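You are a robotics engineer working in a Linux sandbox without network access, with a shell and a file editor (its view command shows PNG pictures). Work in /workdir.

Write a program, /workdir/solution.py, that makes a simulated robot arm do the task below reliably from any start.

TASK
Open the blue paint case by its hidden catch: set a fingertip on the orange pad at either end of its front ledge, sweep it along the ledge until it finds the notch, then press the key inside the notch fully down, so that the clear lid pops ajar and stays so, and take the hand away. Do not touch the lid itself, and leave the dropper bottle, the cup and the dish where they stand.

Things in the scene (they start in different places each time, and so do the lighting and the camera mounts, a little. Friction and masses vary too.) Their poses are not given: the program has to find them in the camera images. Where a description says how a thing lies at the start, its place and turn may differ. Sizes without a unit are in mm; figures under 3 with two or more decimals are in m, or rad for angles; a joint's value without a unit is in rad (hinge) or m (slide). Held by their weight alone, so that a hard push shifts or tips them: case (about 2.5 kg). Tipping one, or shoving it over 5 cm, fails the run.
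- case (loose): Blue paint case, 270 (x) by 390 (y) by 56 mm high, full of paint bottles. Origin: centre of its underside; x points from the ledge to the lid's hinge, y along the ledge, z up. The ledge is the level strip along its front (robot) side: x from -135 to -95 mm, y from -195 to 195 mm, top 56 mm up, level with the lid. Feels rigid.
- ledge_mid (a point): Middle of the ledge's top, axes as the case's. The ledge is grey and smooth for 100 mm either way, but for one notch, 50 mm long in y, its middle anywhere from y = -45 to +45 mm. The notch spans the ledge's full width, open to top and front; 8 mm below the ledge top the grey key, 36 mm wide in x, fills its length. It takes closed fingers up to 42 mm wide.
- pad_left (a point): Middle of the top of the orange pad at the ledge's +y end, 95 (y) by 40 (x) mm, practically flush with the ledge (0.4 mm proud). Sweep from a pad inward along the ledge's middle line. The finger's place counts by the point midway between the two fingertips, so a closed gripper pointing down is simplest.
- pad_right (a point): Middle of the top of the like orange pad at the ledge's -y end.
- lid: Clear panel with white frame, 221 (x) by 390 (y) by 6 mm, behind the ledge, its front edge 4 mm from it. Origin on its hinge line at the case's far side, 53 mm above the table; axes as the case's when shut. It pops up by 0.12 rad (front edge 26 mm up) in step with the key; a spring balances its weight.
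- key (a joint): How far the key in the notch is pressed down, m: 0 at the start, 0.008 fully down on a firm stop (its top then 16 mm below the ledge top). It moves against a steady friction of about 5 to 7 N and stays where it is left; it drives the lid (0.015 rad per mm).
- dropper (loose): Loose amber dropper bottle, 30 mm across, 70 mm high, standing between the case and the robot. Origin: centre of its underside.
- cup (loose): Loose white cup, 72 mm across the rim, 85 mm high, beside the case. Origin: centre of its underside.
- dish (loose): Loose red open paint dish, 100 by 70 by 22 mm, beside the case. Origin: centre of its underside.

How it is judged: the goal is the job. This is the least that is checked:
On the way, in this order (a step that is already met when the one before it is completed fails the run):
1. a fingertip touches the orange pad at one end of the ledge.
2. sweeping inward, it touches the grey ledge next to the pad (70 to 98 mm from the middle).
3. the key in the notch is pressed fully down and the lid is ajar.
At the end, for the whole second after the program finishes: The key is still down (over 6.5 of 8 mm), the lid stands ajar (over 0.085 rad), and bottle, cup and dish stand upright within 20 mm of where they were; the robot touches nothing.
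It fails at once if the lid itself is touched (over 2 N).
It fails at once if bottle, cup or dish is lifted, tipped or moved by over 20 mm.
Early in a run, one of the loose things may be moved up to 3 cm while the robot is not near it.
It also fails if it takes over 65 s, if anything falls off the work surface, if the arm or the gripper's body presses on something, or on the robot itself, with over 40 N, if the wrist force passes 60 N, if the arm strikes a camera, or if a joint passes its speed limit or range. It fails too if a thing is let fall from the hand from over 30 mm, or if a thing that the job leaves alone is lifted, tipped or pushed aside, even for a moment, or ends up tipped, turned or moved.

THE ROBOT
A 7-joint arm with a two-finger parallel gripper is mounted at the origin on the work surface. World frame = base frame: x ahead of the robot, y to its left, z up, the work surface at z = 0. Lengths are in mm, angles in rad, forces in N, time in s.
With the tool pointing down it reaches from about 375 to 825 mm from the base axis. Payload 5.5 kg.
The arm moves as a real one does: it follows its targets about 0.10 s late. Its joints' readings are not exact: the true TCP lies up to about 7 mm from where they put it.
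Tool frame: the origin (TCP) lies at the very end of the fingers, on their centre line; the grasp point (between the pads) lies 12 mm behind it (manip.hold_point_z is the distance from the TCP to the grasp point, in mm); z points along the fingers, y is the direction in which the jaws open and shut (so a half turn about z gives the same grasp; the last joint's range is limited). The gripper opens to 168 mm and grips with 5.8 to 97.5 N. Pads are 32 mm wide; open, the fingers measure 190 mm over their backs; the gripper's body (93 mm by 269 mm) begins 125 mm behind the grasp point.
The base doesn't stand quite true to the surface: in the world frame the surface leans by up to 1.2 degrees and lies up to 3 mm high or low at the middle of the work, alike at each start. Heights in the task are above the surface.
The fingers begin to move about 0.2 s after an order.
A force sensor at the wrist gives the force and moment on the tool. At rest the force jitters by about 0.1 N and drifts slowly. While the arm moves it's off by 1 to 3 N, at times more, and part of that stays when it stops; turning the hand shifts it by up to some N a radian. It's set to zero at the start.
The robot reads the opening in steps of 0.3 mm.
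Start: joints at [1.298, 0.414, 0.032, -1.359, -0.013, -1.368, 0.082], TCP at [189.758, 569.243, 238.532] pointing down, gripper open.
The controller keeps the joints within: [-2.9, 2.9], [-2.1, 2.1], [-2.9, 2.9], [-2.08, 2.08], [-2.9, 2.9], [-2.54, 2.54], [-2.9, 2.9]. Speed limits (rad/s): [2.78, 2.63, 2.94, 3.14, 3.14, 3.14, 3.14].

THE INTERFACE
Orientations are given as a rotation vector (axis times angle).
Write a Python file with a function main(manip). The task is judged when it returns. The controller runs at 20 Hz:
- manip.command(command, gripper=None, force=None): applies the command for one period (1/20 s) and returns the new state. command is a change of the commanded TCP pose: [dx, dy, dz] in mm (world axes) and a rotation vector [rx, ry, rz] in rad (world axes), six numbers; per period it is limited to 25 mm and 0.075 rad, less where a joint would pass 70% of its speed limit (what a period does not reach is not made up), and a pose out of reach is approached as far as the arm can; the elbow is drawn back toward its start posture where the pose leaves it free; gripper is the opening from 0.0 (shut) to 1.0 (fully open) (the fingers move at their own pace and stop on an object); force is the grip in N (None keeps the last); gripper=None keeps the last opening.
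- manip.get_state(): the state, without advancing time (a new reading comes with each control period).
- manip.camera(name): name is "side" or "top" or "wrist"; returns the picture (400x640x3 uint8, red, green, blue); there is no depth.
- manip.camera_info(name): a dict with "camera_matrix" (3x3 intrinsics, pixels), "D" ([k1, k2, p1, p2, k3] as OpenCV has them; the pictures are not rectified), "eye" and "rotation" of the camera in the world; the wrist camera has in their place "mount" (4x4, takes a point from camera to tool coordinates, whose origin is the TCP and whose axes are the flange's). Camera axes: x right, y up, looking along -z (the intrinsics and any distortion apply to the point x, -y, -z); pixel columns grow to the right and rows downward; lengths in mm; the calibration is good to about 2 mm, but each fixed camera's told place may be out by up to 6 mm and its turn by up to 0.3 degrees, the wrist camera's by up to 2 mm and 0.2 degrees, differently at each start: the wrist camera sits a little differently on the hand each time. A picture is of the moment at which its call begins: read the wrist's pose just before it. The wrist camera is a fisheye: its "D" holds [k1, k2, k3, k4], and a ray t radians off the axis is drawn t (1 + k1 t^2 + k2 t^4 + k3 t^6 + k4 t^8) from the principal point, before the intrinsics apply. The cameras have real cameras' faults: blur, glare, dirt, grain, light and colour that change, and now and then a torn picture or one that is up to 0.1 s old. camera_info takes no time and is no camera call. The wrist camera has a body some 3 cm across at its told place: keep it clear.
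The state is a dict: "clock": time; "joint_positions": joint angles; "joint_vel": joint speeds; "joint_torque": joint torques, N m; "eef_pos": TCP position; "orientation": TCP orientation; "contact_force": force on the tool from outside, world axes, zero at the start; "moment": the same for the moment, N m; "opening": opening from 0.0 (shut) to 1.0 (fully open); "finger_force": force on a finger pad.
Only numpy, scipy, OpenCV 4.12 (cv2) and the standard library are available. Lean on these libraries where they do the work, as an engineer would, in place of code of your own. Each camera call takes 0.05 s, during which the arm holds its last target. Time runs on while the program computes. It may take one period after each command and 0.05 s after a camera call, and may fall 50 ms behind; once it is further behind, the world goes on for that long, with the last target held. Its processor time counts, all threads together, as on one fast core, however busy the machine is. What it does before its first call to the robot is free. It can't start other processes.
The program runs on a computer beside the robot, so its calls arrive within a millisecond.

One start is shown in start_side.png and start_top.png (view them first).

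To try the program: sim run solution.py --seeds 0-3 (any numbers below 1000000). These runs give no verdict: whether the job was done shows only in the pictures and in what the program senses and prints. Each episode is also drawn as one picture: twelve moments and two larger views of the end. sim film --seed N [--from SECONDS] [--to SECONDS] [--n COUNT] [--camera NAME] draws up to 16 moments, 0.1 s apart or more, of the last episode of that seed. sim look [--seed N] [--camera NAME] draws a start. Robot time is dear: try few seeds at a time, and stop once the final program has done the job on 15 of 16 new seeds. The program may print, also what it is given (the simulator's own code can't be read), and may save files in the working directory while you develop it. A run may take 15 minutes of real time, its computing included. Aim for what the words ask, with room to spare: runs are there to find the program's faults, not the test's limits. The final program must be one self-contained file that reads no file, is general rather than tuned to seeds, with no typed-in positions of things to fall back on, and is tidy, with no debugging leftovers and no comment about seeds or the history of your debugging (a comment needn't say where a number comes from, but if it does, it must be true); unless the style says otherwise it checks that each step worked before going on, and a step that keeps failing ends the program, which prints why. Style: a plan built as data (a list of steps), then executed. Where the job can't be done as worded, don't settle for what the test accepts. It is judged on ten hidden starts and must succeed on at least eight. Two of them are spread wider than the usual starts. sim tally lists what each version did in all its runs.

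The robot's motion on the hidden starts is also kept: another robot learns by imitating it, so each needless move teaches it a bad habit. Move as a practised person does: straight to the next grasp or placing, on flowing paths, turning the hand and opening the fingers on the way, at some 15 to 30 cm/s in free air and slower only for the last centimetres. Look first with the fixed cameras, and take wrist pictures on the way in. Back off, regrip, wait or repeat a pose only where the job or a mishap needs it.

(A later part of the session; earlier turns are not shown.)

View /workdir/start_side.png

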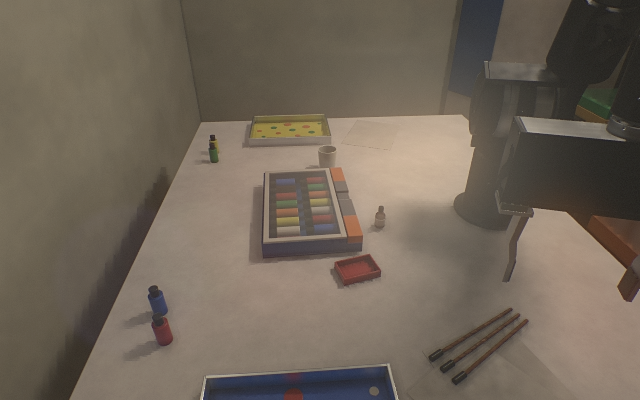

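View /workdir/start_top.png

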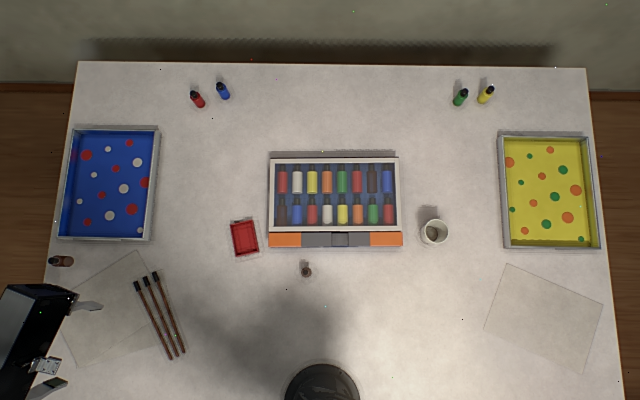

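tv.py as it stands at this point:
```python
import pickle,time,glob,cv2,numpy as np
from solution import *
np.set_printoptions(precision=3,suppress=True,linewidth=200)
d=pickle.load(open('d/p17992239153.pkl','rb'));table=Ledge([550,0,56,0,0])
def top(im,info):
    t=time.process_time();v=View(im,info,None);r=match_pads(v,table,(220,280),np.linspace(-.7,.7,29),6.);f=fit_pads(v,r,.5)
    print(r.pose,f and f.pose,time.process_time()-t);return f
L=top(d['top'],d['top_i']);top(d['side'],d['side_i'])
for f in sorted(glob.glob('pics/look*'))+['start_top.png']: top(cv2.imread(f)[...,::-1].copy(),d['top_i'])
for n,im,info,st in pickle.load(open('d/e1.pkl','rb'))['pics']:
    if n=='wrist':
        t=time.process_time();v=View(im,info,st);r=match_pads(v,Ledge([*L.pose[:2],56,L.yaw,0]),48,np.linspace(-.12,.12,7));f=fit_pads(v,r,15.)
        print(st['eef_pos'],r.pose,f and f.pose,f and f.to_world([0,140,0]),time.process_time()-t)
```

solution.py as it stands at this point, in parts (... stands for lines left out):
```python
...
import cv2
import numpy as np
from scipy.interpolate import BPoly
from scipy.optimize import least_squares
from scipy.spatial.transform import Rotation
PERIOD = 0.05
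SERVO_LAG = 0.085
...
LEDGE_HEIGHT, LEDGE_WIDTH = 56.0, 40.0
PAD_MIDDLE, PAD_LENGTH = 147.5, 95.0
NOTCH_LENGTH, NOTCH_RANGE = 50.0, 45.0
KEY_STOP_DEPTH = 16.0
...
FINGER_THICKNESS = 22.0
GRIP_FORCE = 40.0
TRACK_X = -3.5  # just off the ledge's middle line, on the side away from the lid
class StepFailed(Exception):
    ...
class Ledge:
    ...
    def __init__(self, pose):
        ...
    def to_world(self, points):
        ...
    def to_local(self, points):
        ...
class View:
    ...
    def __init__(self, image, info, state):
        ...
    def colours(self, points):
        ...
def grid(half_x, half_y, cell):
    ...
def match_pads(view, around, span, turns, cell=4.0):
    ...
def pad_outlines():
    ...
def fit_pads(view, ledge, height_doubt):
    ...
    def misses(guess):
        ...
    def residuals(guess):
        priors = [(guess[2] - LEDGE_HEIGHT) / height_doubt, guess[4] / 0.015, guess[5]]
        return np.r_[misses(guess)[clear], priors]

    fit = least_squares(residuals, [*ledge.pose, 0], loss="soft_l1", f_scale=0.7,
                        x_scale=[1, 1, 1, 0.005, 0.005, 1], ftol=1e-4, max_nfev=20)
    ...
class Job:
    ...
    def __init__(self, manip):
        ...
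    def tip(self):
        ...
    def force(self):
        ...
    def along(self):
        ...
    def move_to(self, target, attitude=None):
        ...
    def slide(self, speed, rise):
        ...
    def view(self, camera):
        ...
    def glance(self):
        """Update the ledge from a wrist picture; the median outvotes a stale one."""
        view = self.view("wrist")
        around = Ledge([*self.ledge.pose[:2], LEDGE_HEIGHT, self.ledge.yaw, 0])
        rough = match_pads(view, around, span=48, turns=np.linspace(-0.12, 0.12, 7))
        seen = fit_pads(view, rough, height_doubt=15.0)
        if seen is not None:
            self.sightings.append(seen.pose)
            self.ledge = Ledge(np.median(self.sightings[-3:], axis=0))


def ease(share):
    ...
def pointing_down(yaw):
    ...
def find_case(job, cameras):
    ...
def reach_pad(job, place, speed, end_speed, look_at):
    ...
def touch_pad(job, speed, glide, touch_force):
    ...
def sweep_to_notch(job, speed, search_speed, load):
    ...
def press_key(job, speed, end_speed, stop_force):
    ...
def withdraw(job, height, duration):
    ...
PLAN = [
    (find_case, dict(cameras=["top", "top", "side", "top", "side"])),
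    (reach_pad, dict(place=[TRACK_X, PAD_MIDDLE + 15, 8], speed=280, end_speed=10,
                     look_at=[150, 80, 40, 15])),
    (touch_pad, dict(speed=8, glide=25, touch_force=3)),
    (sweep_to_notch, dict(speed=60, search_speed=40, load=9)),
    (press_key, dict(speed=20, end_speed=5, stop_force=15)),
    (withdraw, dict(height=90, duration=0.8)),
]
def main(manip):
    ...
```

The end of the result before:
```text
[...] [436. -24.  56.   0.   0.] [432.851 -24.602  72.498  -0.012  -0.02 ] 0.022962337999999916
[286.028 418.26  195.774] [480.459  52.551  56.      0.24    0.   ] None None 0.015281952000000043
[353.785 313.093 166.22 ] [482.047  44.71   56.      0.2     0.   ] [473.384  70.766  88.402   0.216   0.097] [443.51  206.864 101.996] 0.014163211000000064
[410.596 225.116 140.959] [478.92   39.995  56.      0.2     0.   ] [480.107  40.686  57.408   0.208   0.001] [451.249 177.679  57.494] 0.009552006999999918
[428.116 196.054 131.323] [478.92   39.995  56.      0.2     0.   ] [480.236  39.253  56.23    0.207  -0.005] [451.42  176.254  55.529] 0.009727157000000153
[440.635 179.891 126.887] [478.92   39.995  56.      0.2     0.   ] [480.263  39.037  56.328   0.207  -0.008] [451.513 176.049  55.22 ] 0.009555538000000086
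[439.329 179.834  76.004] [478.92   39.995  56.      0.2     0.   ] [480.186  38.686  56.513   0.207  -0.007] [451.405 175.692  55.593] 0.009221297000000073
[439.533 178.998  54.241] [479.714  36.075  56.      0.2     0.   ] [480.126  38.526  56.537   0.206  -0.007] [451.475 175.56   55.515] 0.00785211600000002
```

```bash
cd /workdir; python3 - <<'E'
s=open('solution.py').read()
s=s.replace('''        return np.r_[misses(guess)[clear], priors]

    fit = least_squares(residuals, [*ledge.pose, 0], loss="soft_l1", f_scale=0.7,
                        x_scale=[1, 1, 1, 0.005, 0.005, 1], ftol=1e-4, max_nfev=20)''','''        return np.r_[np.arcsinh(misses(guess)[clear] / 0.7), priors]  # outliers count little

    fit = least_squares(residuals, [*ledge.pose, 0], x_scale=[1, 1, 1, 0.005, 0.005, 1],
                        ftol=1e-4, max_nfev=25)''').replace("height_doubt=15.0","height_doubt=6.0")
open('solution.py','w').write(s)
E
sed -i 's/,15\.)/,6.)/' tv.py; python3 tv.py
cat > wrap.py <<'E'

import pickle
_main=main
def main(manip):
    log={'st':[],'pics':[]};jobs=[];cur=['']
    class P:
        def get_state(s): return manip.get_state()
        def camera_info(s,n): return manip.camera_info(n)
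        def camera(s,n):
            st=manip.get_state();im=manip.camera(n);log['pics'].append((n,im,manip.camera_info(n),st));return im
        def command(s,c,**k):
            st=manip.command(c,**k);j=jobs[0]
            log['st'].append((cur[0],j.target+c[:3],st,None if j.ledge is None else j.ledge.pose,j.force_zero));return st
    oi=Job.__init__
    def init(s,m): oi(s,m);jobs.append(s)
    Job.__init__=init
    def w(f):
        def g(*a,**k): cur[0]=f.__name__;return f(*a,**k)
        g.__name__=f.__name__;return g
    PLAN[:]=[(w(f),k) for f,k in PLAN]
    try:
        _main(P())
        for n in('wrist','side'): P().camera(n)
    finally:
        log['sight']=jobs[0].sightings;log['notch']=jobs[0].notch_y;log['surf']=jobs[0].surface_z
        name='%d'%(manip.camera_info('top')['eye'][0]*1000);print('log',name)
        pickle.dump(log,open('d/r%s.pkl'%name,'wb'))
E
cat > show.py <<'E'
import pickle,sys,numpy as np
from solution import Ledge
np.set_printoptions(precision=2,suppress=True,linewidth=200)
for n in sys.argv[1:]:
    l=pickle.load(open('d/r%s.pkl'%n,'rb'));print(n,l['st'][0][3]*[1,1,1,57.3,57.3]);print(np.array(l['sight'])*[1,1,1,57.3,57.3])
    for i,(k,c,s,p,f0) in enumerate(l['st']):
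        L=Ledge(p)
        if k[:5] in('reach','withd') and i%4 and l['st'][max(i-3,0)][0]==k: continue
        print(k[:5],'%.2f'%s['clock'],L.to_local(s['eef_pos']),'z %.2f dz %.2f'%(s['eef_pos'][2],c[2]-s['eef_pos'][2]),(s['contact_force']-f0)@L.axes,(s['joint_vel'][[1,3]]*1e3).round(),s['joint_torque'][[1,3]].round())
    print('q4',min(x[2]['joint_positions'][3] for x in l['st']))
E
cat solution.py wrap.py > dev.py; sim run dev.py --seeds 1-2 | tee o.txt; python3 show.py $(awk '/ log /{print $2}' o.txt)
```

```text
[472.   42.   56.    0.2   0. ] [470.223  42.288  55.499   0.201   0.012] 0.029410322000000044
[478.   42.   56.    0.2   0. ] [476.044  40.197  56.045   0.193  -0.011] 0.026050480000000098
[472.  114.   56.   -0.2   0. ] [472.467 114.095  55.872  -0.214   0.01 ] 0.026237349999999937
[ 484. -150.   56.    0.    0.] [ 480.415 -147.42    56.022   -0.008   -0.023] 0.025332538999999876
[544.   18.   56.   -0.2   0. ] [544.14   17.811  55.652  -0.223  -0.035] 0.025288409000000067
[496.  156.   56.   -0.1   0. ] [494.409 155.344  56.216  -0.101   0.008] 0.025307519000000056
[424.  -72.   56.   -0.1   0. ] [424.104 -69.712  56.525  -0.086  -0.025] 0.02648131000000009
[454.    90.    56.    -0.15   0.  ] [453.552  87.287  56.457  -0.165   0.001] 0.025436178999999948
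[436. -24.  56.   0.   0.] [434.231 -22.883  56.394  -0.012  -0.014] 0.022096657000000075
[286.028 418.26  195.774] [468.625  50.127  56.      0.161   0.   ] None None 0.011994159999999976
[353.785 313.093 166.22 ] [481.981  44.685  56.      0.201   0.   ] [478.803  46.852  61.236   0.211   0.013] [449.472 183.732  63.096] 0.008855347000000124
[410.596 225.116 140.959] [478.861  39.967  56.      0.201   0.   ] [480.097  40.654  57.36    0.208   0.   ] [451.241 177.648  57.384] 0.008237826000000004
[428.116 196.054 131.323] [478.861  39.967  56.      0.201   0.   ] [480.23   39.251  56.217   0.207  -0.005] [451.415 176.252  55.498] 0.008685196999999922
[440.635 179.891 126.887] [482.781  40.766  56.      0.201   0.   ] [480.184  38.993  56.294   0.208  -0.009] [451.332 175.982  55.032] 0.008912376999999916
[439.329 179.834  76.004] [478.861  39.967  56.      0.201   0.   ] [480.182  38.685  56.548   0.207  -0.006] [451.415 175.695  55.685] 0.009288728000000024
[439.533 178.998  54.241] [483.58   36.847  56.      0.201   0.   ] [480.079  38.523  56.553   0.206  -0.008] [451.378 175.545  55.478] 0.0084778459999999
seed 1: ran (11.2 s)
  peaks (forces smoothed over 0.04 s; joint_speed as a share of its limit): {'wrist_N': 29.91, 'joint_speed': 0.16}
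  printed:
    stopped in sweep_to_notch: no notch felt along the ledge
    log 337460
seed 2: ran (10.2 s)
  peaks (forces smoothed over 0.04 s; joint_speed as a share of its limit): {'wrist_N': 15.99, 'joint_speed': 0.2}
  printed:
    stopped in sweep_to_notch: no notch felt along the ledge
    log 348874
seed 1 drawn, picture: /workdir/pics/film_6_1.png
seed 2 drawn, picture: /workdir/pics/film_6_2.png
2 run
337460 [470.22  42.29  55.5   11.53   0.71]
[[479.75  45.48  61.98  11.93   0.75]
 [480.48  40.22  56.96  11.83  -0.1 ]
 [480.36  39.23  56.38  11.83  -0.3 ]
 [480.29  39.04  56.43  11.85  -0.35]]
reach 0.10 [-169.71  574.33  175.45] z 238.01 dz -0.00 [ 0.2  -0.06  0.05] [0. 0.] [-79.  25.]
reach 0.30 [-167.61  564.83  174.06] z 236.50 dz 1.30 [-1.04  2.23 -0.12] [-145. -237.] [-134.   11.]
reach 0.50 [-150.52  525.55  175.13] z 237.09 dz -0.89 [-0.13  2.29  1.02] [-263. -386.] [-97.  15.]
reach 0.70 [-128.79  472.96  174.24] z 235.55 dz -3.18 [-0.01 -0.38 -1.34] [-203. -339.] [-72.  20.]
reach 0.90 [-107.9   421.45  169.73] z 230.41 dz -4.44 [-1.29  0.17  0.08] [-128. -280.] [-66.  19.]
reach 1.10 [-86.87 370.18 161.82] z 221.86 dz -5.51 [-3.62  0.05  0.07] [ -59. -230.] [-64.  19.]
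reach 1.30 [-66.4  319.47 150.76] z 210.18 dz -7.74 [-3.52 -0.13  1.81] [  -1. -192.] [-45.  19.]
reach 1.50 [-45.79 270.5  136.85] z 195.67 dz -13.24 [-3.85 -0.31  0.23] [  94. -166.] [ 1. 17.]
reach 1.75 [-31.37 212.53 100.08] z 164.83 dz -15.07 [-6.07  0.82 -0.32] [223. -55.] [10. 22.]
reach 2.00 [ -9.8  175.53  68.04] z 128.50 dz -17.45 [-5.32 -1.08 -0.53] [ 203. -122.] [-46.  14.]
reach 2.25 [ -4.07 163.9   33.9 ] z 90.56 dz -15.18 [-3.53  0.62 -0.11] [ 166. -133.] [-27.  11.]
reach 2.50 [ -3.31 162.98  13.49] z 69.06 dz -3.93 [-4.35  0.69 -0.48] [ 41. -50.] [-53.  15.]
touch 2.65 [ -3.3  163.62   9.77] z 65.34 dz -1.77 [0.12 0.06 0.37] [ -0. -20.] [-45.  14.]
touch 2.70 [ -3.29 163.77   9.26] z 64.82 dz -1.66 [-0.1  -0.15  0.39] [ -0. -18.] [-47.  13.]
touch 2.75 [ -3.29 163.61   8.76] z 64.32 dz -1.56 [0.05 0.3  0.27] [  0. -22.] [-49.  12.]
touch 2.80 [ -3.3  162.69   8.23] z 63.80 dz -1.43 [-0.06  0.13  0.28] [  0. -27.] [-51.  12.]
touch 2.85 [ -3.35 161.24   7.67] z 63.24 dz -1.28 [ 0.4  -0.19 -0.09] [ -1. -31.] [-54.  13.]
touch 2.90 [ -3.45 159.61   7.08] z 62.67 dz -1.10 [-0.19  0.   -0.28] [  1. -31.] [-57.  13.]
touch 2.95 [ -3.54 157.97   6.51] z 62.10 dz -0.94 [-0.52 -0.25 -0.12] [ -0. -29.] [-60.  13.]
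touch 3.00 [ -3.6  156.41   5.95] z 61.55 dz -0.79 [-0.57 -0.26  0.08] [  0. -28.] [-63.  13.]
touch 3.05 [ -3.65 154.95   5.41] z 61.02 dz -0.66 [-0.02 -0.67 -0.31] [  0. -27.] [-67.  13.]
touch 3.10 [ -3.69 153.56   4.89] z 60.50 dz -0.54 [-0.09 -0.17 -0.03] [  0. -26.] [-71.  13.]
touch 3.15 [ -3.73 152.24   4.37] z 60.00 dz -0.43 [ 0.38 -0.08  0.23] [ -0. -27.] [-76.  13.]
touch 3.20 [ -3.77 150.94   3.87] z 59.50 dz -0.34 [ 0.67 -0.13 -0.45] [  0. -26.] [-80.  13.]
touch 3.25 [ -3.83 149.65   3.37] z 59.01 dz -0.24 [ 0.63  0.18 -0.55] [  1. -26.] [-85.  13.]
touch 3.30 [ -3.87 148.37   2.88] z 58.53 dz -0.16 [-0.09 -0.18 -0.28] [ -1. -25.] [-89.  13.]
touch 3.35 [ -3.87 147.12   2.5 ] z 58.15 dz -0.19 [-0.48 -0.59 -0.18] [ -8. -26.] [-89.  13.]
touch 3.40 [ -3.81 145.89   2.22] z 57.88 dz -0.31 [ 0.2  -0.27  0.32] [-10. -24.] [-87.  13.]
touch 3.45 [ -3.7  144.68   2.02] z 57.68 dz -0.52 [0.01 0.37 0.39] [-11. -24.] [-86.  13.]
touch 3.50 [ -3.58 143.47   1.81] z 57.48 dz -0.72 [ 0.12  0.28 -0.12] [-10. -24.] [-84.  13.]
touch 3.55 [ -3.47 142.26   1.59] z 57.27 dz -0.90 [ 0.4   0.39 -0.23] [ -9. -23.] [-84.  13.]
touch 3.60 [ -3.39 141.04   1.32] z 57.01 dz -1.04 [ 0.27  0.   -0.56] [ -6. -24.] [-84.  13.]
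touch 3.65 [ -3.36 139.81   0.99] z 56.68 dz -1.12 [ 0.09 -0.07 -0.46] [ -4. -22.] [-84.  13.]
touch 3.70 [ -3.34 138.57   0.63] z 56.32 dz -1.16 [-0.16 -0.27 -0.32] [ -2. -22.] [-84.  13.]
touch 3.75 [ -3.33 137.32   0.24] z 55.94 dz -1.17 [ 0.71 -0.05  0.07] [ -2. -22.] [-84.  13.]
touch 3.80 [ -3.33 136.08  -0.16] z 55.55 dz -1.18 [ 0.33 -0.09  0.08] [ -1. -21.] [-85.  13.]
touch 3.85 [ -3.34 134.83  -0.57] z 55.14 dz -1.18 [ 0.17  0.32 -0.38] [  0. -22.] [-85.  13.]
touch 3.90 [ -3.33 133.59  -0.97] z 54.76 dz -1.19 [-0.54  0.21  0.08] [  0. -22.] [-84.  13.]
touch 3.95 [ -3.27 132.68  -1.25] z 54.48 dz -1.32 [-4.31 11.26 22.06] [-5. -6.] [-81.  10.]
sweep 4.00 [ -3.07 132.04  -1.22] z 54.51 dz -0.34 [-4.69 11.06 20.26] [-11.  -2.] [-81.   7.]
sweep 4.05 [ -2.94 131.14  -1.09] z 54.64 dz -0.19 [-0.82  6.1   4.97] [-17. -15.] [-85.   9.]
sweep 4.10 [ -2.92 129.14  -0.94] z 54.80 dz -0.45 [-0.24  0.45 -0.09] [-19. -23.] [-84.  12.]
sweep 4.15 [ -3.12 126.56  -0.89] z 54.87 dz -0.74 [ 0.13 -0.22  0.56] [-15. -26.] [-82.  12.]
sweep 4.20 [ -3.28 123.84  -1.  ] z 54.78 dz -0.87 [-0.51  1.97  2.72] [-11. -22.] [-82.  12.]
sweep 4.25 [ -3.11 121.09  -1.05] z 54.74 dz -0.99 [-2.09 10.42 11.85] [-11. -14.] [-80.  10.]
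sweep 4.30 [ -3.   118.31  -1.02] z 54.78 dz -0.95 [-1.72  7.18 14.24] [-13. -15.] [-79.   8.]
sweep 4.35 [ -2.83 115.45  -1.  ] z 54.82 dz -0.86 [-2.    7.87 15.28] [-14. -15.] [-79.   8.]
sweep 4.40 [ -2.71 112.46  -0.94] z 54.90 dz -0.78 [-1.78  7.19 12.84] [-13. -18.] [-79.   9.]
sweep 4.45 [ -2.74 109.47  -0.89] z 54.96 dz -0.75 [-1.72  7.39 11.05] [-15. -16.] [-79.   9.]
sweep 4.50 [ -2.85 106.48  -0.85] z 55.01 dz -0.75 [-1.57  8.39 10.81] [-13. -17.] [-79.  10.]
sweep 4.55 [ -2.94 103.5   -0.81] z 55.07 dz -0.76 [-1.04  8.05 10.78] [-12. -15.] [-79.  10.]
sweep 4.60 [ -3.   100.52  -0.78] z 55.12 dz -0.76 [-1.36  7.77 11.16] [-11. -13.] [-79.  10.]
sweep 4.65 [-3.02 97.55 -0.75] z 55.17 dz -0.76 [-1.35  7.34 11.32] [-10. -11.] [-79.  10.]
sweep 4.70 [-3.02 94.54 -0.71] z 55.23 dz -0.76 [-1.56  7.07 10.23] [-10. -11.] [-79.  10.]
sweep 4.75 [-3.04 91.5  -0.67] z 55.27 dz -0.78 [-1.23  7.21 11.16] [ -8. -10.] [-79.  10.]
sweep 4.80 [-3.05 88.49 -0.64] z 55.32 dz -0.77 [-1.74  7.45 11.59] [-8. -8.] [-78.  10.]
sweep 4.85 [-3.05 85.51 -0.6 ] z 55.38 dz -0.76 [-1.56  8.98 11.51] [-8. -9.] [-78.  10.]
sweep 4.90 [-3.06 82.5  -0.56] z 55.43 dz -0.76 [-2.26  8.85 11.24] [-8. -8.] [-78.  10.]
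sweep 4.95 [-3.08 79.47 -0.52] z 55.49 dz -0.75 [-2.63  7.94 10.8 ] [-6. -7.] [-79.  10.]
sweep 5.00 [-3.08 76.45 -0.49] z 55.54 dz -0.76 [-2.61  7.98 11.44] [-5. -5.] [-78.  10.]
sweep 5.05 [-3.08 73.44 -0.45] z 55.59 dz -0.75 [-2.59  8.1  11.36] [-5. -4.] [-78.  10.]
sweep 5.10 [-3.04 70.51 -0.42] z 55.64 dz -0.74 [-2.15  8.59 11.64] [-4. -2.] [-78.  10.]
sweep 5.15 [-2.98 67.63 -0.39] z 55.69 dz -0.72 [-2.21  8.77 12.34] [-4. -2.] [-78.  10.]
sweep 5.20 [-2.93 64.67 -0.34] z 55.75 dz -0.70 [-2.5   8.66 11.53] [-3. -2.] [-78.  10.]
sweep 5.25 [-2.89 61.66 -0.3 ] z 55.80 dz -0.69 [-1.86  7.59  9.99] [-3.  0.] [-79.  10.]
sweep 5.30 [-2.86 58.74 -0.26] z 55.86 dz -0.72 [-2.3   7.33 10.81] [-3. -1.] [-79.  10.]
sweep 5.35 [-2.84 56.14 -0.24] z 55.90 dz -0.72 [-2.44  7.09 10.91] [-1. -0.] [-79.  10.]
sweep 5.40 [-2.82 53.93 -0.21] z 55.93 dz -0.71 [-2.34  6.28 11.19] [-1.  0.] [-79.  11.]
sweep 5.45 [-2.79 51.99 -0.19] z 55.97 dz -0.68 [-2.02  6.87 11.93] [-3.  1.] [-79.  11.]
sweep 5.50 [-2.77 50.14 -0.17] z 56.00 dz -0.64 [-2.6   7.99 12.36] [-3. -0.] [-78.  11.]
sweep 5.55 [-2.74 48.26 -0.14] z 56.04 dz -0.60 [-1.9   7.83 12.34] [-3. -0.] [-78.  12.]
sweep 5.60 [-2.73 46.3  -0.11] z 56.07 dz -0.55 [-1.97  7.68 11.54] [-3.  1.] [-78.  12.]
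sweep 5.65 [-2.74 44.31 -0.09] z 56.11 dz -0.52 [-1.79  8.61 11.28] [-2. -1.] [-78.  13.]
sweep 5.70 [-2.76 42.3  -0.07] z 56.14 dz -0.49 [-2.39  8.72 12.21] [-2. -1.] [-78.  13.]
sweep 5.75 [-2.78 40.3  -0.05] z 56.17 dz -0.44 [-1.85  9.76 13.87] [-3.  0.] [-78.  14.]
sweep 5.80 [-2.81 38.31 -0.04] z 56.19 dz -0.35 [-2.11  9.17 15.02] [-2. -0.] [-77.  15.]
sweep 5.85 [-2.85 36.3  -0.01] z 56.23 dz -0.23 [-2.11  8.02 15.04] [-2.  0.] [-77.  16.]
sweep 5.90 [-2.89 34.29  0.02] z 56.27 dz -0.13 [-2.11  8.92 14.26] [-3.  0.] [-77.  17.]
sweep 5.95 [-2.95 32.26  0.05] z 56.31 dz -0.03 [-2.57  9.48 13.57] [-3. -1.] [-77.  18.]
sweep 6.00 [-3.01 30.21  0.07] z 56.35 dz 0.05 [-2.73  7.79 14.43] [-2.  0.] [-77.  20.]
sweep 6.05 [-3.08 28.19  0.09] z 56.38 dz 0.15 [-1.78  9.22 16.06] [-2. -1.] [-77.  21.]
sweep 6.10 [-3.17 26.2   0.11] z 56.40 dz 0.30 [-2.09  9.83 17.07] [-2. -0.] [-77.  23.]
sweep 6.15 [-3.25 24.18  0.13] z 56.44 dz 0.47 [-1.97  9.32 16.43] [-3. -0.] [-76.  24.]
sweep 6.20 [-3.34 22.16  0.16] z 56.48 dz 0.62 [-1.9   9.51 16.  ] [-3.  1.] [-76.  26.]
sweep 6.25 [-3.45 20.12  0.19] z 56.52 dz 0.75 [-1.85 10.24 16.16] [-2. -1.] [-77.  28.]
sweep 6.30 [-3.56 18.07  0.23] z 56.57 dz 0.88 [-1.11  8.98 13.15] [-2.  4.] [-77.  28.]
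sweep 6.35 [-3.76 16.    0.29] z 56.64 dz 0.91 [-1.8   7.88  8.68] [-0.  5.] [-78.  29.]
sweep 6.40 [-3.96 13.91  0.33] z 56.69 dz 0.85 [-1.5   7.69  7.46] [0. 6.] [-76.  30.]
sweep 6.45 [-4.08 11.79  0.37] z 56.75 dz 0.76 [-0.96  5.28  4.91] [0. 5.] [-74.  30.]
sweep 6.50 [-4.05  9.44  0.45] z 56.83 dz 0.57 [-0.08  0.9   1.09] [1. 7.] [-71.  31.]
sweep 6.55 [-3.97  6.92  0.64] z 57.04 dz 0.17 [0.12 0.22 0.43] [ 0. 16.] [-65.  33.]
sweep 6.60 [-3.95  4.8   0.93] z 57.34 dz -0.35 [-0.17 -0.27 -0.24] [ 0. 22.] [-59.  32.]
sweep 6.65 [-3.62  3.08  1.23] z 57.65 dz -0.89 [-0.18 -0.74  0.26] [ 0. 22.] [-52.  31.]
sweep 6.70 [-3.2   1.78  1.45] z 57.87 dz -1.33 [-0.73 -1.07  0.58] [-0. 17.] [-46.  30.]
sweep 6.75 [-2.87  0.91  1.56] z 57.99 dz -1.66 [ 0.17 -0.38  0.38] [-0.  9.] [-39.  30.]
sweep 6.80 [-2.68  0.35  1.58] z 58.01 dz -1.90 [-0.2  -0.07 -0.2 ] [1. 4.] [-34.  31.]
sweep 6.85 [-2.64 -0.    1.44] z 57.88 dz -1.99 [ 0.06 -0.05  0.1 ] [8. 1.] [-33.  31.]
sweep 6.90 [-2.75 -0.27  1.14] z 57.58 dz -1.91 [-0.08 -0.16  0.07] [13.  0.] [-35.  30.]
sweep 6.95 [-2.92 -0.48  0.75] z 57.18 dz -1.74 [-0.24  0.13  0.21] [15.  1.] [-37.  30.]
sweep 7.00 [-2.98 -0.58  0.42] z 56.85 dz -1.63 [-0.7   5.38 20.5 ] [10.  8.] [-37.  28.]
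sweep 7.05 [-2.96 -0.58  0.38] z 56.82 dz -1.31 [-5.07  5.73 29.15] [0. 8.] [-33.  25.]
sweep 7.10 [-2.96 -0.63  0.39] z 56.83 dz -0.82 [-4.7  10.92 28.29] [0. 5.] [-38.  27.]
sweep 7.15 [-2.95 -0.83  0.41] z 56.85 dz -0.35 [-3.94 11.39 25.72] [1. 9.] [-44.  27.]
sweep 7.20 [-2.92 -1.47  0.46] z 56.91 dz 0.00 [-2.97 10.13 17.34] [1. 9.] [-48.  28.]
sweep 7.25 [-2.97 -2.8   0.54] z 56.99 dz 0.13 [-1.77  8.35  9.09] [0. 9.] [-49.  29.]
sweep 7.30 [-3.04 -5.03  0.65] z 57.11 dz 0.01 [-0.18  0.24  0.32] [0. 8.] [-47.  31.]
sweep 7.35 [-3.11 -7.88  0.82] z 57.30 dz -0.40 [-1.09 -0.65  0.47] [0. 8.] [-43.  31.]
sweep 7.40 [ -3.14 -10.42   0.96] z 57.45 dz -0.76 [-0.28 -0.97  0.22] [-0.  9.] [-38.  31.]
sweep 7.45 [ -3.16 -12.55   1.05] z 57.55 dz -1.08 [ 0.07 -0.67  0.82] [2. 6.] [-35.  31.]
sweep 7.50 [ -3.22 -14.11   0.97] z 57.48 dz -1.22 [-0.25 -0.68  0.76] [6. 3.] [-36.  31.]
sweep 7.55 [ -3.36 -15.05   0.75] z 57.26 dz -1.20 [-0.42 -0.71  0.23] [ 8. -1.] [-37.  31.]
sweep 7.60 [ -3.45 -15.46   0.49] z 57.00 dz -1.16 [0.26 5.16 7.88] [6. 2.] [-38.  30.]
sweep 7.65 [ -3.41 -15.42   0.39] z 56.91 dz -1.10 [-5.17  3.68 23.22] [-0.  6.] [-34.  28.]
sweep 7.70 [ -3.41 -15.46   0.39] z 56.91 dz -0.74 [-4.99  7.88 24.33] [0. 5.] [-36.  28.]
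sweep 7.75 [ -3.4  -15.64   0.4 ] z 56.92 dz -0.37 [-4.45  9.91 22.66] [1. 8.] [-40.  28.]
sweep 7.80 [ -3.32 -16.22   0.45] z 56.97 dz -0.08 [-3.49  9.44 15.82] [0. 9.] [-42.  29.]
sweep 7.85 [ -3.28 -17.41   0.52] z 57.05 dz 0.02 [-2.35  8.26  7.24] [0. 9.] [-42.  31.]
sweep 7.90 [ -3.2  -19.71   0.69] z 57.23 dz -0.21 [-0.42  0.1   0.27] [-0. 12.] [-39.  31.]
sweep 7.95 [ -3.14 -22.46   0.92] z 57.48 dz -0.67 [ 0.57 -0.4   0.71] [ 1. 13.] [-34.  31.]
sweep 8.00 [ -3.14 -24.92   1.01] z 57.57 dz -0.98 [-0.21 -0.17  0.85] [ 8. 13.] [-34.  31.]
sweep 8.05 [ -3.24 -26.99   0.89] z 57.47 dz -1.07 [-0.37  0.05 -0.11] [11.  8.] [-37.  31.]
sweep 8.10 [ -3.43 -28.51   0.63] z 57.22 dz -1.05 [-0.42 -0.36  0.85] [13.  4.] [-39.  31.]
sweep 8.15 [ -3.5  -29.21   0.41] z 57.00 dz -1.04 [-3.1   8.27 21.31] [ 6. 10.] [-37.  28.]
sweep 8.20 [ -3.48 -29.31   0.4 ] z 56.99 dz -0.72 [-4.15 11.37 23.28] [1. 8.] [-35.  27.]
sweep 8.25 [ -3.46 -29.39   0.4 ] z 56.99 dz -0.37 [-4.53 10.54 23.25] [0. 6.] [-39.  28.]
sweep 8.30 [ -3.41 -29.84   0.44] z 57.04 dz -0.06 [-3.66 10.38 18.72] [ 1. 11.] [-41.  29.]
sweep 8.35 [ -3.31 -30.83   0.53] z 57.13 dz 0.10 [-2.36  8.31  9.84] [ 0. 12.] [-41.  30.]
sweep 8.40 [ -3.24 -32.7    0.68] z 57.29 dz -0.04 [0.5  1.32 1.57] [ 0. 12.] [-39.  32.]
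sweep 8.45 [ -3.17 -35.39   0.94] z 57.56 dz -0.50 [ 0.44 -0.18 -0.01] [ 2. 16.] [-35.  31.]
sweep 8.50 [ -3.13 -37.89   1.05] z 57.69 dz -0.85 [ 0.19 -0.46  0.2 ] [ 8. 16.] [-34.  31.]
sweep 8.55 [ -3.21 -40.02   0.97] z 57.62 dz -1.00 [-0.19 -0.12  0.4 ] [11. 10.] [-37.  30.]
sweep 8.60 [ -3.38 -41.6    0.73] z 57.38 dz -0.99 [-0.29  2.27  2.92] [13.  8.] [-39.  30.]
sweep 8.65 [ -3.41 -42.32   0.56] z 57.22 dz -0.98 [-2.7   7.27 20.62] [ 4. 12.] [-36.  28.]
sweep 8.70 [ -3.36 -42.68   0.58] z 57.24 dz -0.70 [-3.9   9.48 20.72] [ 1. 12.] [-32.  28.]
< truncated lines 169-171 >
...] [ 7. 17.] [-33.  32.]
sweep 8.90 [ -3.05 -48.78   0.87] z 57.56 dz -0.67 [-0.6   1.63  1.66] [12. 20.] [-35.  31.]
sweep 8.95 [ -3.01 -51.26   0.85] z 57.55 dz -0.85 [-0.56  4.22  4.87] [15. 22.] [-36.  30.]
sweep 9.00 [ -3.1  -53.16   0.77] z 57.49 dz -0.89 [-1.46  8.71 14.56] [14. 26.] [-35.  29.]
sweep 9.05 [ -3.1  -54.85   0.78] z 57.50 dz -0.76 [-1.55  9.81 18.1 ] [11. 25.] [-33.  28.]
sweep 9.10 [ -3.03 -56.58   0.82] z 57.55 dz -0.59 [-2.1   9.06 16.36] [ 9. 23.] [-34.  28.]
sweep 9.15 [ -2.97 -58.43   0.88] z 57.62 dz -0.47 [-1.42  9.13 12.91] [ 8. 21.] [-34.  29.]
sweep 9.20 [ -2.99 -60.51   0.95] z 57.71 dz -0.46 [-0.58  6.71  8.72] [ 9. 21.] [-35.  30.]
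sweep 9.25 [ -3.16 -62.66   1.08] z 57.84 dz 3.39 [1.24 2.48 1.53] [ 2. 25.] [-59.  33.]
sweep 9.30 [ -4.12 -64.81   1.72] z 58.49 dz 5.46 [ 0.21 -0.89 -0.44] [-6. 42.] [-104.   34.]
sweep 9.35 [ -5.23 -65.69   3.08] z 59.87 dz 8.19 [-0.73 -1.2  -0.88] [-46.  52.] [-124.   34.]
sweep 9.40 [ -5.78 -65.75   5.78] z 62.56 dz 10.65 [-0.31  0.41 -1.85] [-99.  67.] [-130.   36.]
sweep 9.45 [ -5.89 -65.81  10.09] z 66.87 dz 12.18 [-0.59  0.46 -1.17] [-150.   89.] [-125.   36.]
sweep 9.50 [ -5.52 -65.96  15.87] z 72.65 dz 12.60 [-0.43 -0.14 -1.41] [-189.  109.] [-113.   36.]
sweep 9.55 [ -4.82 -66.18  22.63] z 79.42 dz 12.02 [0.41 0.46 0.18] [-208.  122.] [-98.  35.]
sweep 9.60 [ -4.01 -66.42  29.81] z 86.59 dz 10.69 [-0.29  0.58  0.71] [-208.  128.] [-84.  33.]
sweep 9.65 [ -3.31 -66.65  36.82] z 93.61 dz 8.82 [ 0.09 -1.03  0.57] [-192.  122.] [-72.  32.]
sweep 9.70 [ -2.78 -66.77  43.19] z 99.98 dz 6.57 [ 0.42 -0.56  1.52] [-165.  111.] [-63.  31.]
sweep 9.75 [ -2.48 -66.85  48.5 ] z 105.28 dz 3.98 [-0.18 -0.33  1.95] [-129.   88.] [-56.  30.]
sweep 9.80 [ -2.27 -66.76  52.41] z 109.20 dz 1.05 [-0.42 -0.95  2.5 ] [-88.  59.] [-51.  28.]
q4 -1.8771787008991112
348874 [475.15  98.3   55.89 -10.23  -0.41]
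[[473.81 103.69  58.25  -9.8    0.51]
 [473.41 101.18  55.26  -9.87  -0.1 ]
 [473.17 100.42  54.68  -9.89  -0.22]
 [473.25 100.37  54.84  -9.89  -0.23]]
reach 0.10 [-364.57  411.15  185.1 ] z 238.01 dz -0.00 [ 0.08 -0.03 -0.17] [0. 0.] [-76.  26.]
reach 0.30 [-357.64  405.02  183.91] z 236.87 dz 0.92 [-2.24  1.03 -0.7 ] [ -98. -168.] [-122.   13.]
reach 0.50 [-321.54  381.09  184.15] z 237.28 dz -1.21 [-0.5   0.   -0.16] [-168. -256.] [-89.  17.]
reach 0.70 [-273.27  348.59  182.19] z 235.55 dz -3.56 [1.54 0.25 0.87] [ -80. -192.] [-69.  20.]
reach 0.90 [-227.93  316.99  176.06] z 229.65 dz -4.44 [ 0.98 -1.76  0.69] [ -10. -134.] [-72.  20.]
reach 1.10 [-182.46  285.86  169.55] z 223.37 dz -8.28 [-0.16 -1.23  1.2 ] [ 32. -83.] [-13.  20.]
reach 1.30 [-137.57  255.05  157.79] z 211.83 dz -11.28 [-0.25 -3.05 -0.39] [134. -51.] [-21.  19.]
reach 1.50 [-93.89 224.88 139.73] z 193.99 dz -14.23 [-0.14 -2.08 -0.78] [196. -34.] [-23.  18.]
reach 1.75 [-41.43 187.35 101.72] z 161.64 dz -16.22 [-1.61 -2.81  0.1 ] [232. -33.] [-30.  17.]
reach 2.00 [-11.56 167.31  66.75] z 124.10 dz -18.22 [-2.84 -0.93  0.35] [ 197. -119.] [-38.  11.]
reach 2.25 [ -2.92 161.65  31.14] z 86.11 dz -13.78 [-2.58 -2.14  0.58] [ 124. -116.] [-45.  12.]
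reach 2.50 [ -4.18 164.01  12.12] z 66.33 dz -2.96 [-2.27 -1.08 -0.85] [  9. -58.] [-65.  16.]
touch 2.60 [ -4.12 163.91   9.62] z 63.83 dz -1.67 [0.53 0.07 0.21] [  0. -39.] [-71.  15.]
touch 2.65 [ -4.02 163.51   8.62] z 62.83 dz -1.07 [ 0.27  0.35 -0.19] [  0. -40.] [-84.  14.]
touch 2.70 [ -4.03 162.76   7.57] z 61.78 dz -0.42 [-0.3  -0.06  0.45] [  0. -50.] [-102.   12.]
touch 2.75 [ -4.13 161.55   6.48] z 60.70 dz 0.26 [ 0.2   0.7  -0.64] [-12. -64.] [-112.   13.]
touch 2.80 [ -4.23 160.05   5.68] z 59.91 dz 0.66 [-0.43  0.08 -0.71] [-31. -72.] [-113.   14.]
touch 2.85 [ -4.22 158.51   5.27] z 59.51 dz 0.66 [-0.4   0.07 -0.25] [-44. -73.] [-108.   15.]
touch 2.90 [ -4.07 157.11   5.19] z 59.43 dz 0.33 [-0.37  0.04 -0.2 ] [-51. -70.] [-103.   15.]
touch 2.95 [ -3.84 155.87   5.26] z 59.50 dz -0.14 [ 0.14 -0.58  0.41] [-51. -66.] [-98.  14.]
touch 3.00 [ -3.61 154.73   5.31] z 59.56 dz -0.60 [ 0.5  -0.3   0.36] [-48. -66.] [-96.  14.]
touch 3.05 [ -3.46 153.61   5.26] z 59.51 dz -0.94 [ 0.35 -0.55  0.39] [-44. -65.] [-95.  14.]
touch 3.10 [ -3.38 152.45   5.06] z 59.31 dz -1.15 [ 0.21  0.13 -0.12] [-37. -64.] [-95.  14.]
touch 3.15 [ -3.37 151.23   4.74] z 59.00 dz -1.24 [ 0.61 -0.1   0.45] [-34. -65.] [-96.  14.]
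touch 3.20 [ -3.38 149.99   4.35] z 58.61 dz -1.25 [-0.17 -0.34  0.31] [-31. -65.] [-97.  14.]
touch 3.25 [ -3.42 148.71   3.91] z 58.18 dz -1.22 [-0.02 -0.35  0.16] [-30. -65.] [-98.  14.]
touch 3.30 [ -3.43 147.44   3.47] z 57.75 dz -1.18 [ 0.5  -0.35 -0.07] [-30. -62.] [-98.  14.]
touch 3.35 [ -3.44 146.18   3.05] z 57.33 dz -1.17 [ 0.56 -0.22  0.37] [-29. -63.] [-98.  14.]
touch 3.40 [ -3.44 144.92   2.64] z 56.92 dz -1.16 [0.14 0.12 0.02] [-30. -62.] [-98.  14.]
touch 3.45 [ -3.43 143.66   2.24] z 56.52 dz -1.16 [-0.31  0.3  -0.09] [-29. -62.] [-98.  14.]
touch 3.50 [ -3.43 142.41   1.84] z 56.13 dz -1.17 [-0.05  0.17  0.11] [-29. -62.] [-97.  14.]
touch 3.55 [ -3.42 141.16   1.45] z 55.75 dz -1.18 [0.26 0.19 0.  ] [-29. -61.] [-97.  14.]
touch 3.60 [ -3.42 139.91   1.05] z 55.35 dz -1.19 [-0.12  0.03  0.23] [-28. -60.] [-97.  14.]
touch 3.65 [ -3.42 138.67   0.65] z 54.96 dz -1.20 [ 0.08 -0.35 -0.13] [-28. -59.] [-97.  14.]
touch 3.70 [ -3.41 137.42   0.26] z 54.57 dz -1.21 [-0.01 -0.29  0.1 ] [-27. -60.] [-97.  14.]
touch 3.75 [ -3.41 136.17  -0.15] z 54.17 dz -1.21 [-0.39  0.22  0.29] [-27. -59.] [-96.  14.]
touch 3.80 [ -3.31 135.54  -0.4 ] z 53.92 dz -1.36 [-4.71  7.8  19.4 ] [-31. -41.] [-92.  10.]
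sweep 3.85 [ -3.17 135.3   -0.34] z 53.98 dz -0.48 [-3.67  7.89 12.19] [-36. -41.] [-94.   7.]
sweep 3.90 [ -3.05 134.2   -0.23] z 54.09 dz -0.51 [-0.05  3.18  2.38] [-42. -61.] [-99.   9.]
sweep 3.95 [ -3.2  131.78  -0.2 ] z 54.13 dz -0.72 [0.32 1.71 1.46] [-47. -79.] [-99.  11.]
sweep 4.00 [ -3.21 129.41  -0.26] z 54.09 dz -0.86 [-0.35  6.55  6.31] [-54. -84.] [-97.   9.]
sweep 4.05 [ -2.99 127.28  -0.24] z 54.11 dz -0.95 [0.49 6.69 6.71] [-59. -88.] [-94.   7.]
sweep 4.10 [ -2.83 124.61  -0.22] z 54.15 dz -1.04 [-0.04  6.32  6.98] [-61. -97.] [-93.   8.]
sweep 4.15 [ -2.72 121.8   -0.2 ] z 54.17 dz -1.12 [-1.58  8.37  9.44] [-63. -98.] [-90.   8.]
sweep 4.20 [ -2.76 119.    -0.18] z 54.21 dz -1.14 [-2.04  8.02 10.29] [-63. -98.] [-89.   7.]
sweep 4.25 [ -2.83 115.83  -0.15] z 54.24 dz -1.15 [-1.49  7.08 10.28] [-62. -99.] [-88.   8.]
sweep 4.30 [ -2.82 112.66  -0.13] z 54.28 dz -1.15 [-1.15  7.06 10.79] [-62. -97.] [-88.   8.]
sweep 4.35 [ -2.79 109.6   -0.1 ] z 54.32 dz -1.15 [-1.9   7.18  9.99] [-61. -95.] [-87.   8.]
sweep 4.40 [ -2.76 106.57  -0.07] z 54.36 dz -1.16 [-1.89  7.07 10.1 ] [-60. -93.] [-87.   8.]
sweep 4.45 [ -2.75 103.58  -0.04] z 54.40 dz -1.18 [-1.41  7.5  10.65] [-58. -92.] [-87.   8.]
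sweep 4.50 [ -2.73 100.6   -0.01] z 54.44 dz -1.18 [-2.09  7.19 11.61] [-58. -91.] [-87.   8.]
sweep 4.55 [-2.73 97.63  0.02] z 54.48 dz -1.15 [-1.49  6.87 10.76] [-58. -90.] [-86.   8.]
sweep 4.60 [-2.72 94.63  0.05] z 54.53 dz -1.15 [-1.48  7.23 10.85] [-57. -89.] [-86.   8.]
sweep 4.65 [-2.74 91.61  0.07] z 54.56 dz -1.14 [-1.52  6.9  10.97] [-57. -87.] [-86.   8.]
sweep 4.70 [-2.75 88.61  0.11] z 54.61 dz -1.14 [-1.69  6.71 11.3 ] [-56. -88.] [-86.   8.]
sweep 4.75 [-2.77 85.58  0.13] z 54.64 dz -1.12 [-0.94  6.22 10.56] [-55. -86.] [-85.   8.]
sweep 4.80 [-2.77 82.58  0.16] z 54.68 dz -1.12 [-1.28  7.37  9.9 ] [-55. -84.] [-85.   8.]
sweep 4.85 [-2.78 79.56  0.19] z 54.73 dz -1.14 [-1.7   7.71  9.96] [-53. -83.] [-85.   8.]
sweep 4.90 [-2.78 76.57  0.22] z 54.77 dz -1.15 [-1.81  7.02 10.71] [-52. -82.] [-84.   8.]
sweep 4.95 [-2.77 73.57  0.24] z 54.80 dz -1.15 [-1.76  7.02 10.6 ] [-51. -81.] [-84.   8.]
sweep 5.00 [-2.75 70.62  0.27] z 54.84 dz -1.15 [-1.81  6.41 10.11] [-51. -80.] [-84.   8.]
sweep 5.05 [-2.75 67.75  0.3 ] z 54.88 dz -1.16 [-2.05  6.72 11.14] [-50. -78.] [-83.   8.]
sweep 5.10 [-2.77 64.86  0.32] z 54.92 dz -1.14 [-0.68  6.1  11.05] [-50. -77.] [-83.   8.]
sweep 5.15 [-2.79 62.01  0.36] z 54.96 dz -1.13 [-1.67  5.81 11.79] [-49. -74.] [-81.   8.]
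sweep 5.20 [-2.83 59.26  0.39] z 55.00 dz -1.11 [-1.31  6.79 10.23] [-45. -68.] [-79.   9.]
sweep 5.25 [-2.9  56.74  0.42] z 55.05 dz -1.12 [-1.41  7.03 10.14] [-39. -59.] [-79.   9.]
sweep 5.30 [-2.94 54.54  0.44] z 55.08 dz -1.12 [-1.81  6.67  9.63] [-33. -52.] [-80.   9.]
sweep 5.35 [-2.94 52.53  0.46] z 55.10 dz -1.12 [-2.02  7.44 10.75] [-31. -48.] [-81.   8.]
sweep 5.40 [-2.91 50.63  0.48] z 55.12 dz -1.10 [-2.41  8.08 11.39] [-30. -47.] [-82.   8.]
sweep 5.45 [-2.88 48.71  0.5 ] z 55.15 dz -1.07 [-1.68  6.57 11.4 ] [-31. -49.] [-82.   8.]
sweep 5.50 [-2.89 46.78  0.52] z 55.18 dz -1.04 [-2.49  7.14 10.88] [-32. -48.] [-82.   8.]
sweep 5.55 [-2.92 44.81  0.54] z 55.21 dz -1.02 [-1.88  6.39 10.83] [-31. -48.] [-82.   8.]
sweep 5.60 [-2.96 42.86  0.56] z 55.24 dz -1.01 [-2.    7.88 10.85] [-30. -46.] [-81.   8.]
sweep 5.65 [-3.01 40.92  0.57] z 55.26 dz -0.98 [-1.83  7.45 10.16] [-30. -48.] [-81.   8.]
sweep 5.70 [-3.05 39.    0.6 ] z 55.29 dz -0.98 [-1.45  7.3  10.79] [-30. -47.] [-81.   8.]
sweep 5.75 [-3.09 37.11  0.62] z 55.31 dz -0.96 [-1.4   6.96 10.95] [-30. -45.] [-81.   8.]
sweep 5.80 [-3.11 35.22  0.64] z 55.34 dz -0.94 [-1.25  6.58 11.1 ] [-29. -45.] [-81.   8.]
sweep 5.85 [-3.15 33.36  0.65] z 55.37 dz -0.91 [-1.94  6.7  11.19] [-29. -44.] [-81.   8.]
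sweep 5.90 [-3.19 31.51  0.68] z 55.40 dz -0.89 [-1.53  7.04 11.19] [-29. -43.] [-80.   8.]
sweep 5.95 [-3.22 29.66  0.7 ] z 55.43 dz -0.87 [-1.91  6.82 10.73] [-28. -43.] [-80.   8.]
sweep 6.00 [-3.29 27.82  0.71] z 55.45 dz -0.84 [-1.76  7.15 10.95] [-29. -43.] [-80.   8.]
sweep 6.05 [-3.34 26.    0.73] z 55.48 dz -0.82 [-2.5   7.6  11.82] [-28. -42.] [-80.   8.]
sweep 6.10 [-3.38 24.21  0.75] z 55.50 dz -0.77 [-1.78  7.3  11.2 ] [-27. -41.] [-80.   8.]
sweep 6.15 [-3.44 22.41  0.77] z 55.53 dz -0.75 [-1.82  7.88 11.24] [-28. -40.] [-80.   8.]
sweep 6.20 [-3.5  20.62  0.79] z 55.55 dz -0.72 [-1.33  7.82 11.07] [-26. -40.] [-79.   8.]
sweep 6.25 [-3.55 18.82  0.81] z 55.58 dz -0.69 [-1.59  6.89 11.56] [-27. -39.] [-79.   8.]
sweep 6.30 [-3.61 17.05  0.83] z 55.60 dz -0.65 [-0.91  7.08 11.28] [-26. -39.] [-79.   8.]
sweep 6.35 [-3.66 15.28  0.85] z 55.63 dz -0.62 [-1.67  8.02 11.59] [-26. -39.] [-79.   8.]
sweep 6.40 [-3.7  13.41  0.88] z 55.66 dz -0.59 [-2.12  6.99 10.53] [-25. -39.] [-79.   8.]
sweep 6.45 [-3.74 11.38  0.9 ] z 55.70 dz -0.59 [-1.47  7.29 10.8 ] [-25. -40.] [-79.   8.]
sweep 6.50 [-3.77  9.27  0.92] z 55.73 dz -0.57 [-1.58  5.66 10.18] [-24. -38.] [-79.   8.]
sweep 6.55 [-3.78  7.17  0.94] z 55.75 dz -0.57 [-1.37  7.09 10.01] [-24. -37.] [-79.   8.]
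sweep 6.60 [-3.78  5.11  0.97] z 55.79 dz -0.58 [-2.17  6.29  9.89] [-24. -36.] [-79.   8.]
sweep 6.65 [-3.76  3.07  0.98] z 55.81 dz -0.58 [-2.12  6.59  9.47] [-22. -37.] [-79.   8.]
sweep 6.70 [-3.74  1.04  1.01] z 55.84 dz -0.60 [-1.65  7.45 10.  ] [-23. -36.] [-79.   8.]
sweep 6.75 [-3.7  -0.99  1.03] z 55.87 dz -0.60 [-0.97  6.59 10.57] [-23. -36.] [-78.   8.]
sweep 6.80 [-3.68 -3.02  1.04] z 55.89 dz -0.59 [-1.11  7.66 10.48] [-22. -36.] [-78.   8.]
sweep 6.85 [-3.65 -5.06  1.07] z 55.93 dz -0.58 [-1.37  7.03 10.83] [-21. -34.] [-78.   8.]
sweep 6.90 [-3.64 -7.12  1.09] z 55.96 dz -0.56 [-1.85  6.52 10.45] [-21. -35.] [-78.   9.]
sweep 6.95 [-3.62 -9.17  1.11] z 55.99 dz -0.56 [-1.76  7.05  9.91] [-21. -34.] [-78.   9.]
sweep 7.00 [ -3.6  -11.24   1.14] z 56.02 dz -0.57 [-1.44  7.09  9.82] [-21. -33.] [-78.   9.]
sweep 7.05 [ -3.59 -13.31   1.16] z 56.05 dz -0.58 [-1.8   6.75  9.9 ] [-21. -33.] [-78.   9.]
sweep 7.10 [ -3.57 -15.36   1.18] z 56.08 dz -0.59 [-2.12  7.03 10.14] [-21. -31.] [-78.   9.]
sweep 7.15 [ -3.54 -17.42   1.2 ] z 56.11 dz -0.58 [-1.47  7.16 10.58] [-21. -32.] [-78.   9.]
sweep 7.20 [ -3.51 -19.48   1.22] z 56.14 dz -0.58 [-1.77  6.71 10.03] [-19. -32.] [-78.   9.]
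sweep 7.25 [ -3.48 -21.55   1.25] z 56.17 dz -0.58 [-2.08  5.87  9.85] [-20. -30.] [-78.   9.]
sweep 7.30 [ -3.46 -23.61   1.27] z 56.20 dz -0.59 [-1.69  6.41  9.94] [-19. -31.] [-78.   9.]
sweep 7.35 [ -3.43 -25.69   1.29] z 56.23 dz -0.60 [-2.66  6.92  9.5 ] [-18. -30.] [-78.   9.]
sweep 7.40 [ -3.4  -27.76   1.31] z 56.26 dz -0.61 [-2.2   6.9   9.53] [-18. -29.] [-77.   9.]
sweep 7.45 [ -3.36 -29.84   1.33] z 56.29 dz -0.63 [-1.59  6.01  9.83] [-18. -30.] [-77.   9.]
sweep 7.50 [ -3.33 -31.9    1.35] z 56.31 dz -0.64 [-1.9   6.89 10.02] [-18. -28.] [-77.   9.]
sweep 7.55 [ -3.28 -33.97   1.38] z 56.35 dz -0.64 [-1.73  6.76 10.24] [-17. -28.] [-77.   9.]
sweep 7.60 [ -3.25 -36.05   1.4 ] z 56.37 dz -0.64 [-1.65  6.64 10.33] [-18. -27.] [-77.   9.]
sweep 7.65 [ -3.22 -38.14   1.42] z 56.40 dz -0.64 [-1.71  5.16  9.92] [-17. -26.] [-77.   9.]
sweep 7.70 [ -3.19 -40.23   1.44] z 56.44 dz -0.65 [-1.95  6.76  9.18] [-17. -27.] [-77.   9.]
sweep 7.75 [ -3.16 -42.31   1.47] z 56.47 dz -0.67 [-1.99  6.45  8.96] [-16. -26.] [-77.   9.]
sweep 7.80 [ -3.12 -44.41   1.48] z 56.49 dz -0.70 [-2.38  6.59 10.11] [-16. -26.] [-76.   9.]
sweep 7.85 [ -3.08 -46.5    1.5 ] z 56.52 dz -0.70 [-2.29  5.84  9.95] [-15. -25.] [-76.   9.]
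sweep 7.90 [ -3.03 -48.58   1.53] z 56.55 dz -0.71 [-2.59  5.28 10.03] [-15. -24.] [-76.   9.]
sweep 7.95 [ -3.01 -50.55   1.54] z 56.58 dz -0.70 [-2.33  6.47 10.83] [-15. -24.] [-76.   9.]
sweep 8.00 [ -2.99 -52.51   1.57] z 56.61 dz -0.69 [-1.81  6.79 11.01] [-15. -23.] [-76.   9.]
sweep 8.05 [ -2.97 -54.52   1.59] z 56.64 dz -0.67 [-1.68  6.93 10.45] [-15. -23.] [-76.   9.]
sweep 8.10 [ -2.98 -56.55   1.61] z 56.67 dz -0.67 [-1.01  5.94 11.06] [-14. -23.] [-76.   9.]
sweep 8.15 [ -2.99 -58.57   1.64] z 56.70 dz -0.65 [-1.28  5.4  10.03] [-14. -23.] [-76.   9.]
sweep 8.20 [ -3.   -60.6    1.67] z 56.74 dz -0.66 [-1.6   6.13  9.81] [-13. -21.] [-76.   9.]
sweep 8.25 [ -3.01 -62.63   1.76] z 56.84 dz 3.23 [-1.64  3.52  3.04] [-19. -15.] [-95.  14.]
sweep 8.30 [ -2.38 -64.11   2.6 ] z 57.69 dz 5.10 [ 1.61  0.55 -0.58] [-54.   1.] [-107.   23.]
sweep 8.35 [ -3.52 -65.39   4.28] z 59.37 dz 7.53 [ 0.31  0.48 -1.1 ] [-84.   4.] [-106.   35.]
sweep 8.40 [ -5.58 -66.65   7.05] z 62.15 dz 9.90 [-0.38  0.11 -1.65] [-116.   52.] [-107.   40.]
sweep 8.45 [ -6.18 -67.61  11.4 ] z 66.50 dz 11.39 [ 0.34 -1.06 -1.85] [-147.  106.] [-106.   40.]
sweep 8.50 [ -5.43 -68.3   17.18] z 72.28 dz 11.80 [ 0.35 -1.22 -1.36] [-173.  141.] [-100.   36.]
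sweep 8.55 [ -4.3  -68.35  23.82] z 78.93 dz 11.35 [ 0.84  0.42 -1.01] [-189.  154.] [-91.  33.]
sweep 8.60 [ -3.35 -68.    30.76] z 85.86 dz 10.26 [ 0.94 -0.01 -1.05] [-192.  150.] [-80.  32.]
sweep 8.65 [ -2.73 -67.51  37.49] z 92.59 dz 8.68 [ 0.52 -0.24  0.15] [-181.  139.] [-69.  31.]
sweep 8.70 [ -2.38 -67.03  43.6 ] z 98.69 dz 6.68 [0.54 0.07 0.3 ] [-159.  121.] [-60.  30.]
sweep 8.75 [ -2.19 -66.64  48.75] z 103.84 dz 4.26 [ 0.71  0.29 -0.08] [-125.   98.] [-52.  29.]
sweep 8.80 [ -2.06 -66.36  52.62] z 107.71 dz 1.37 [ 0.19 -0.05  1.39] [-86.  68.] [-45.  28.]
q4 -1.927238956663777
```

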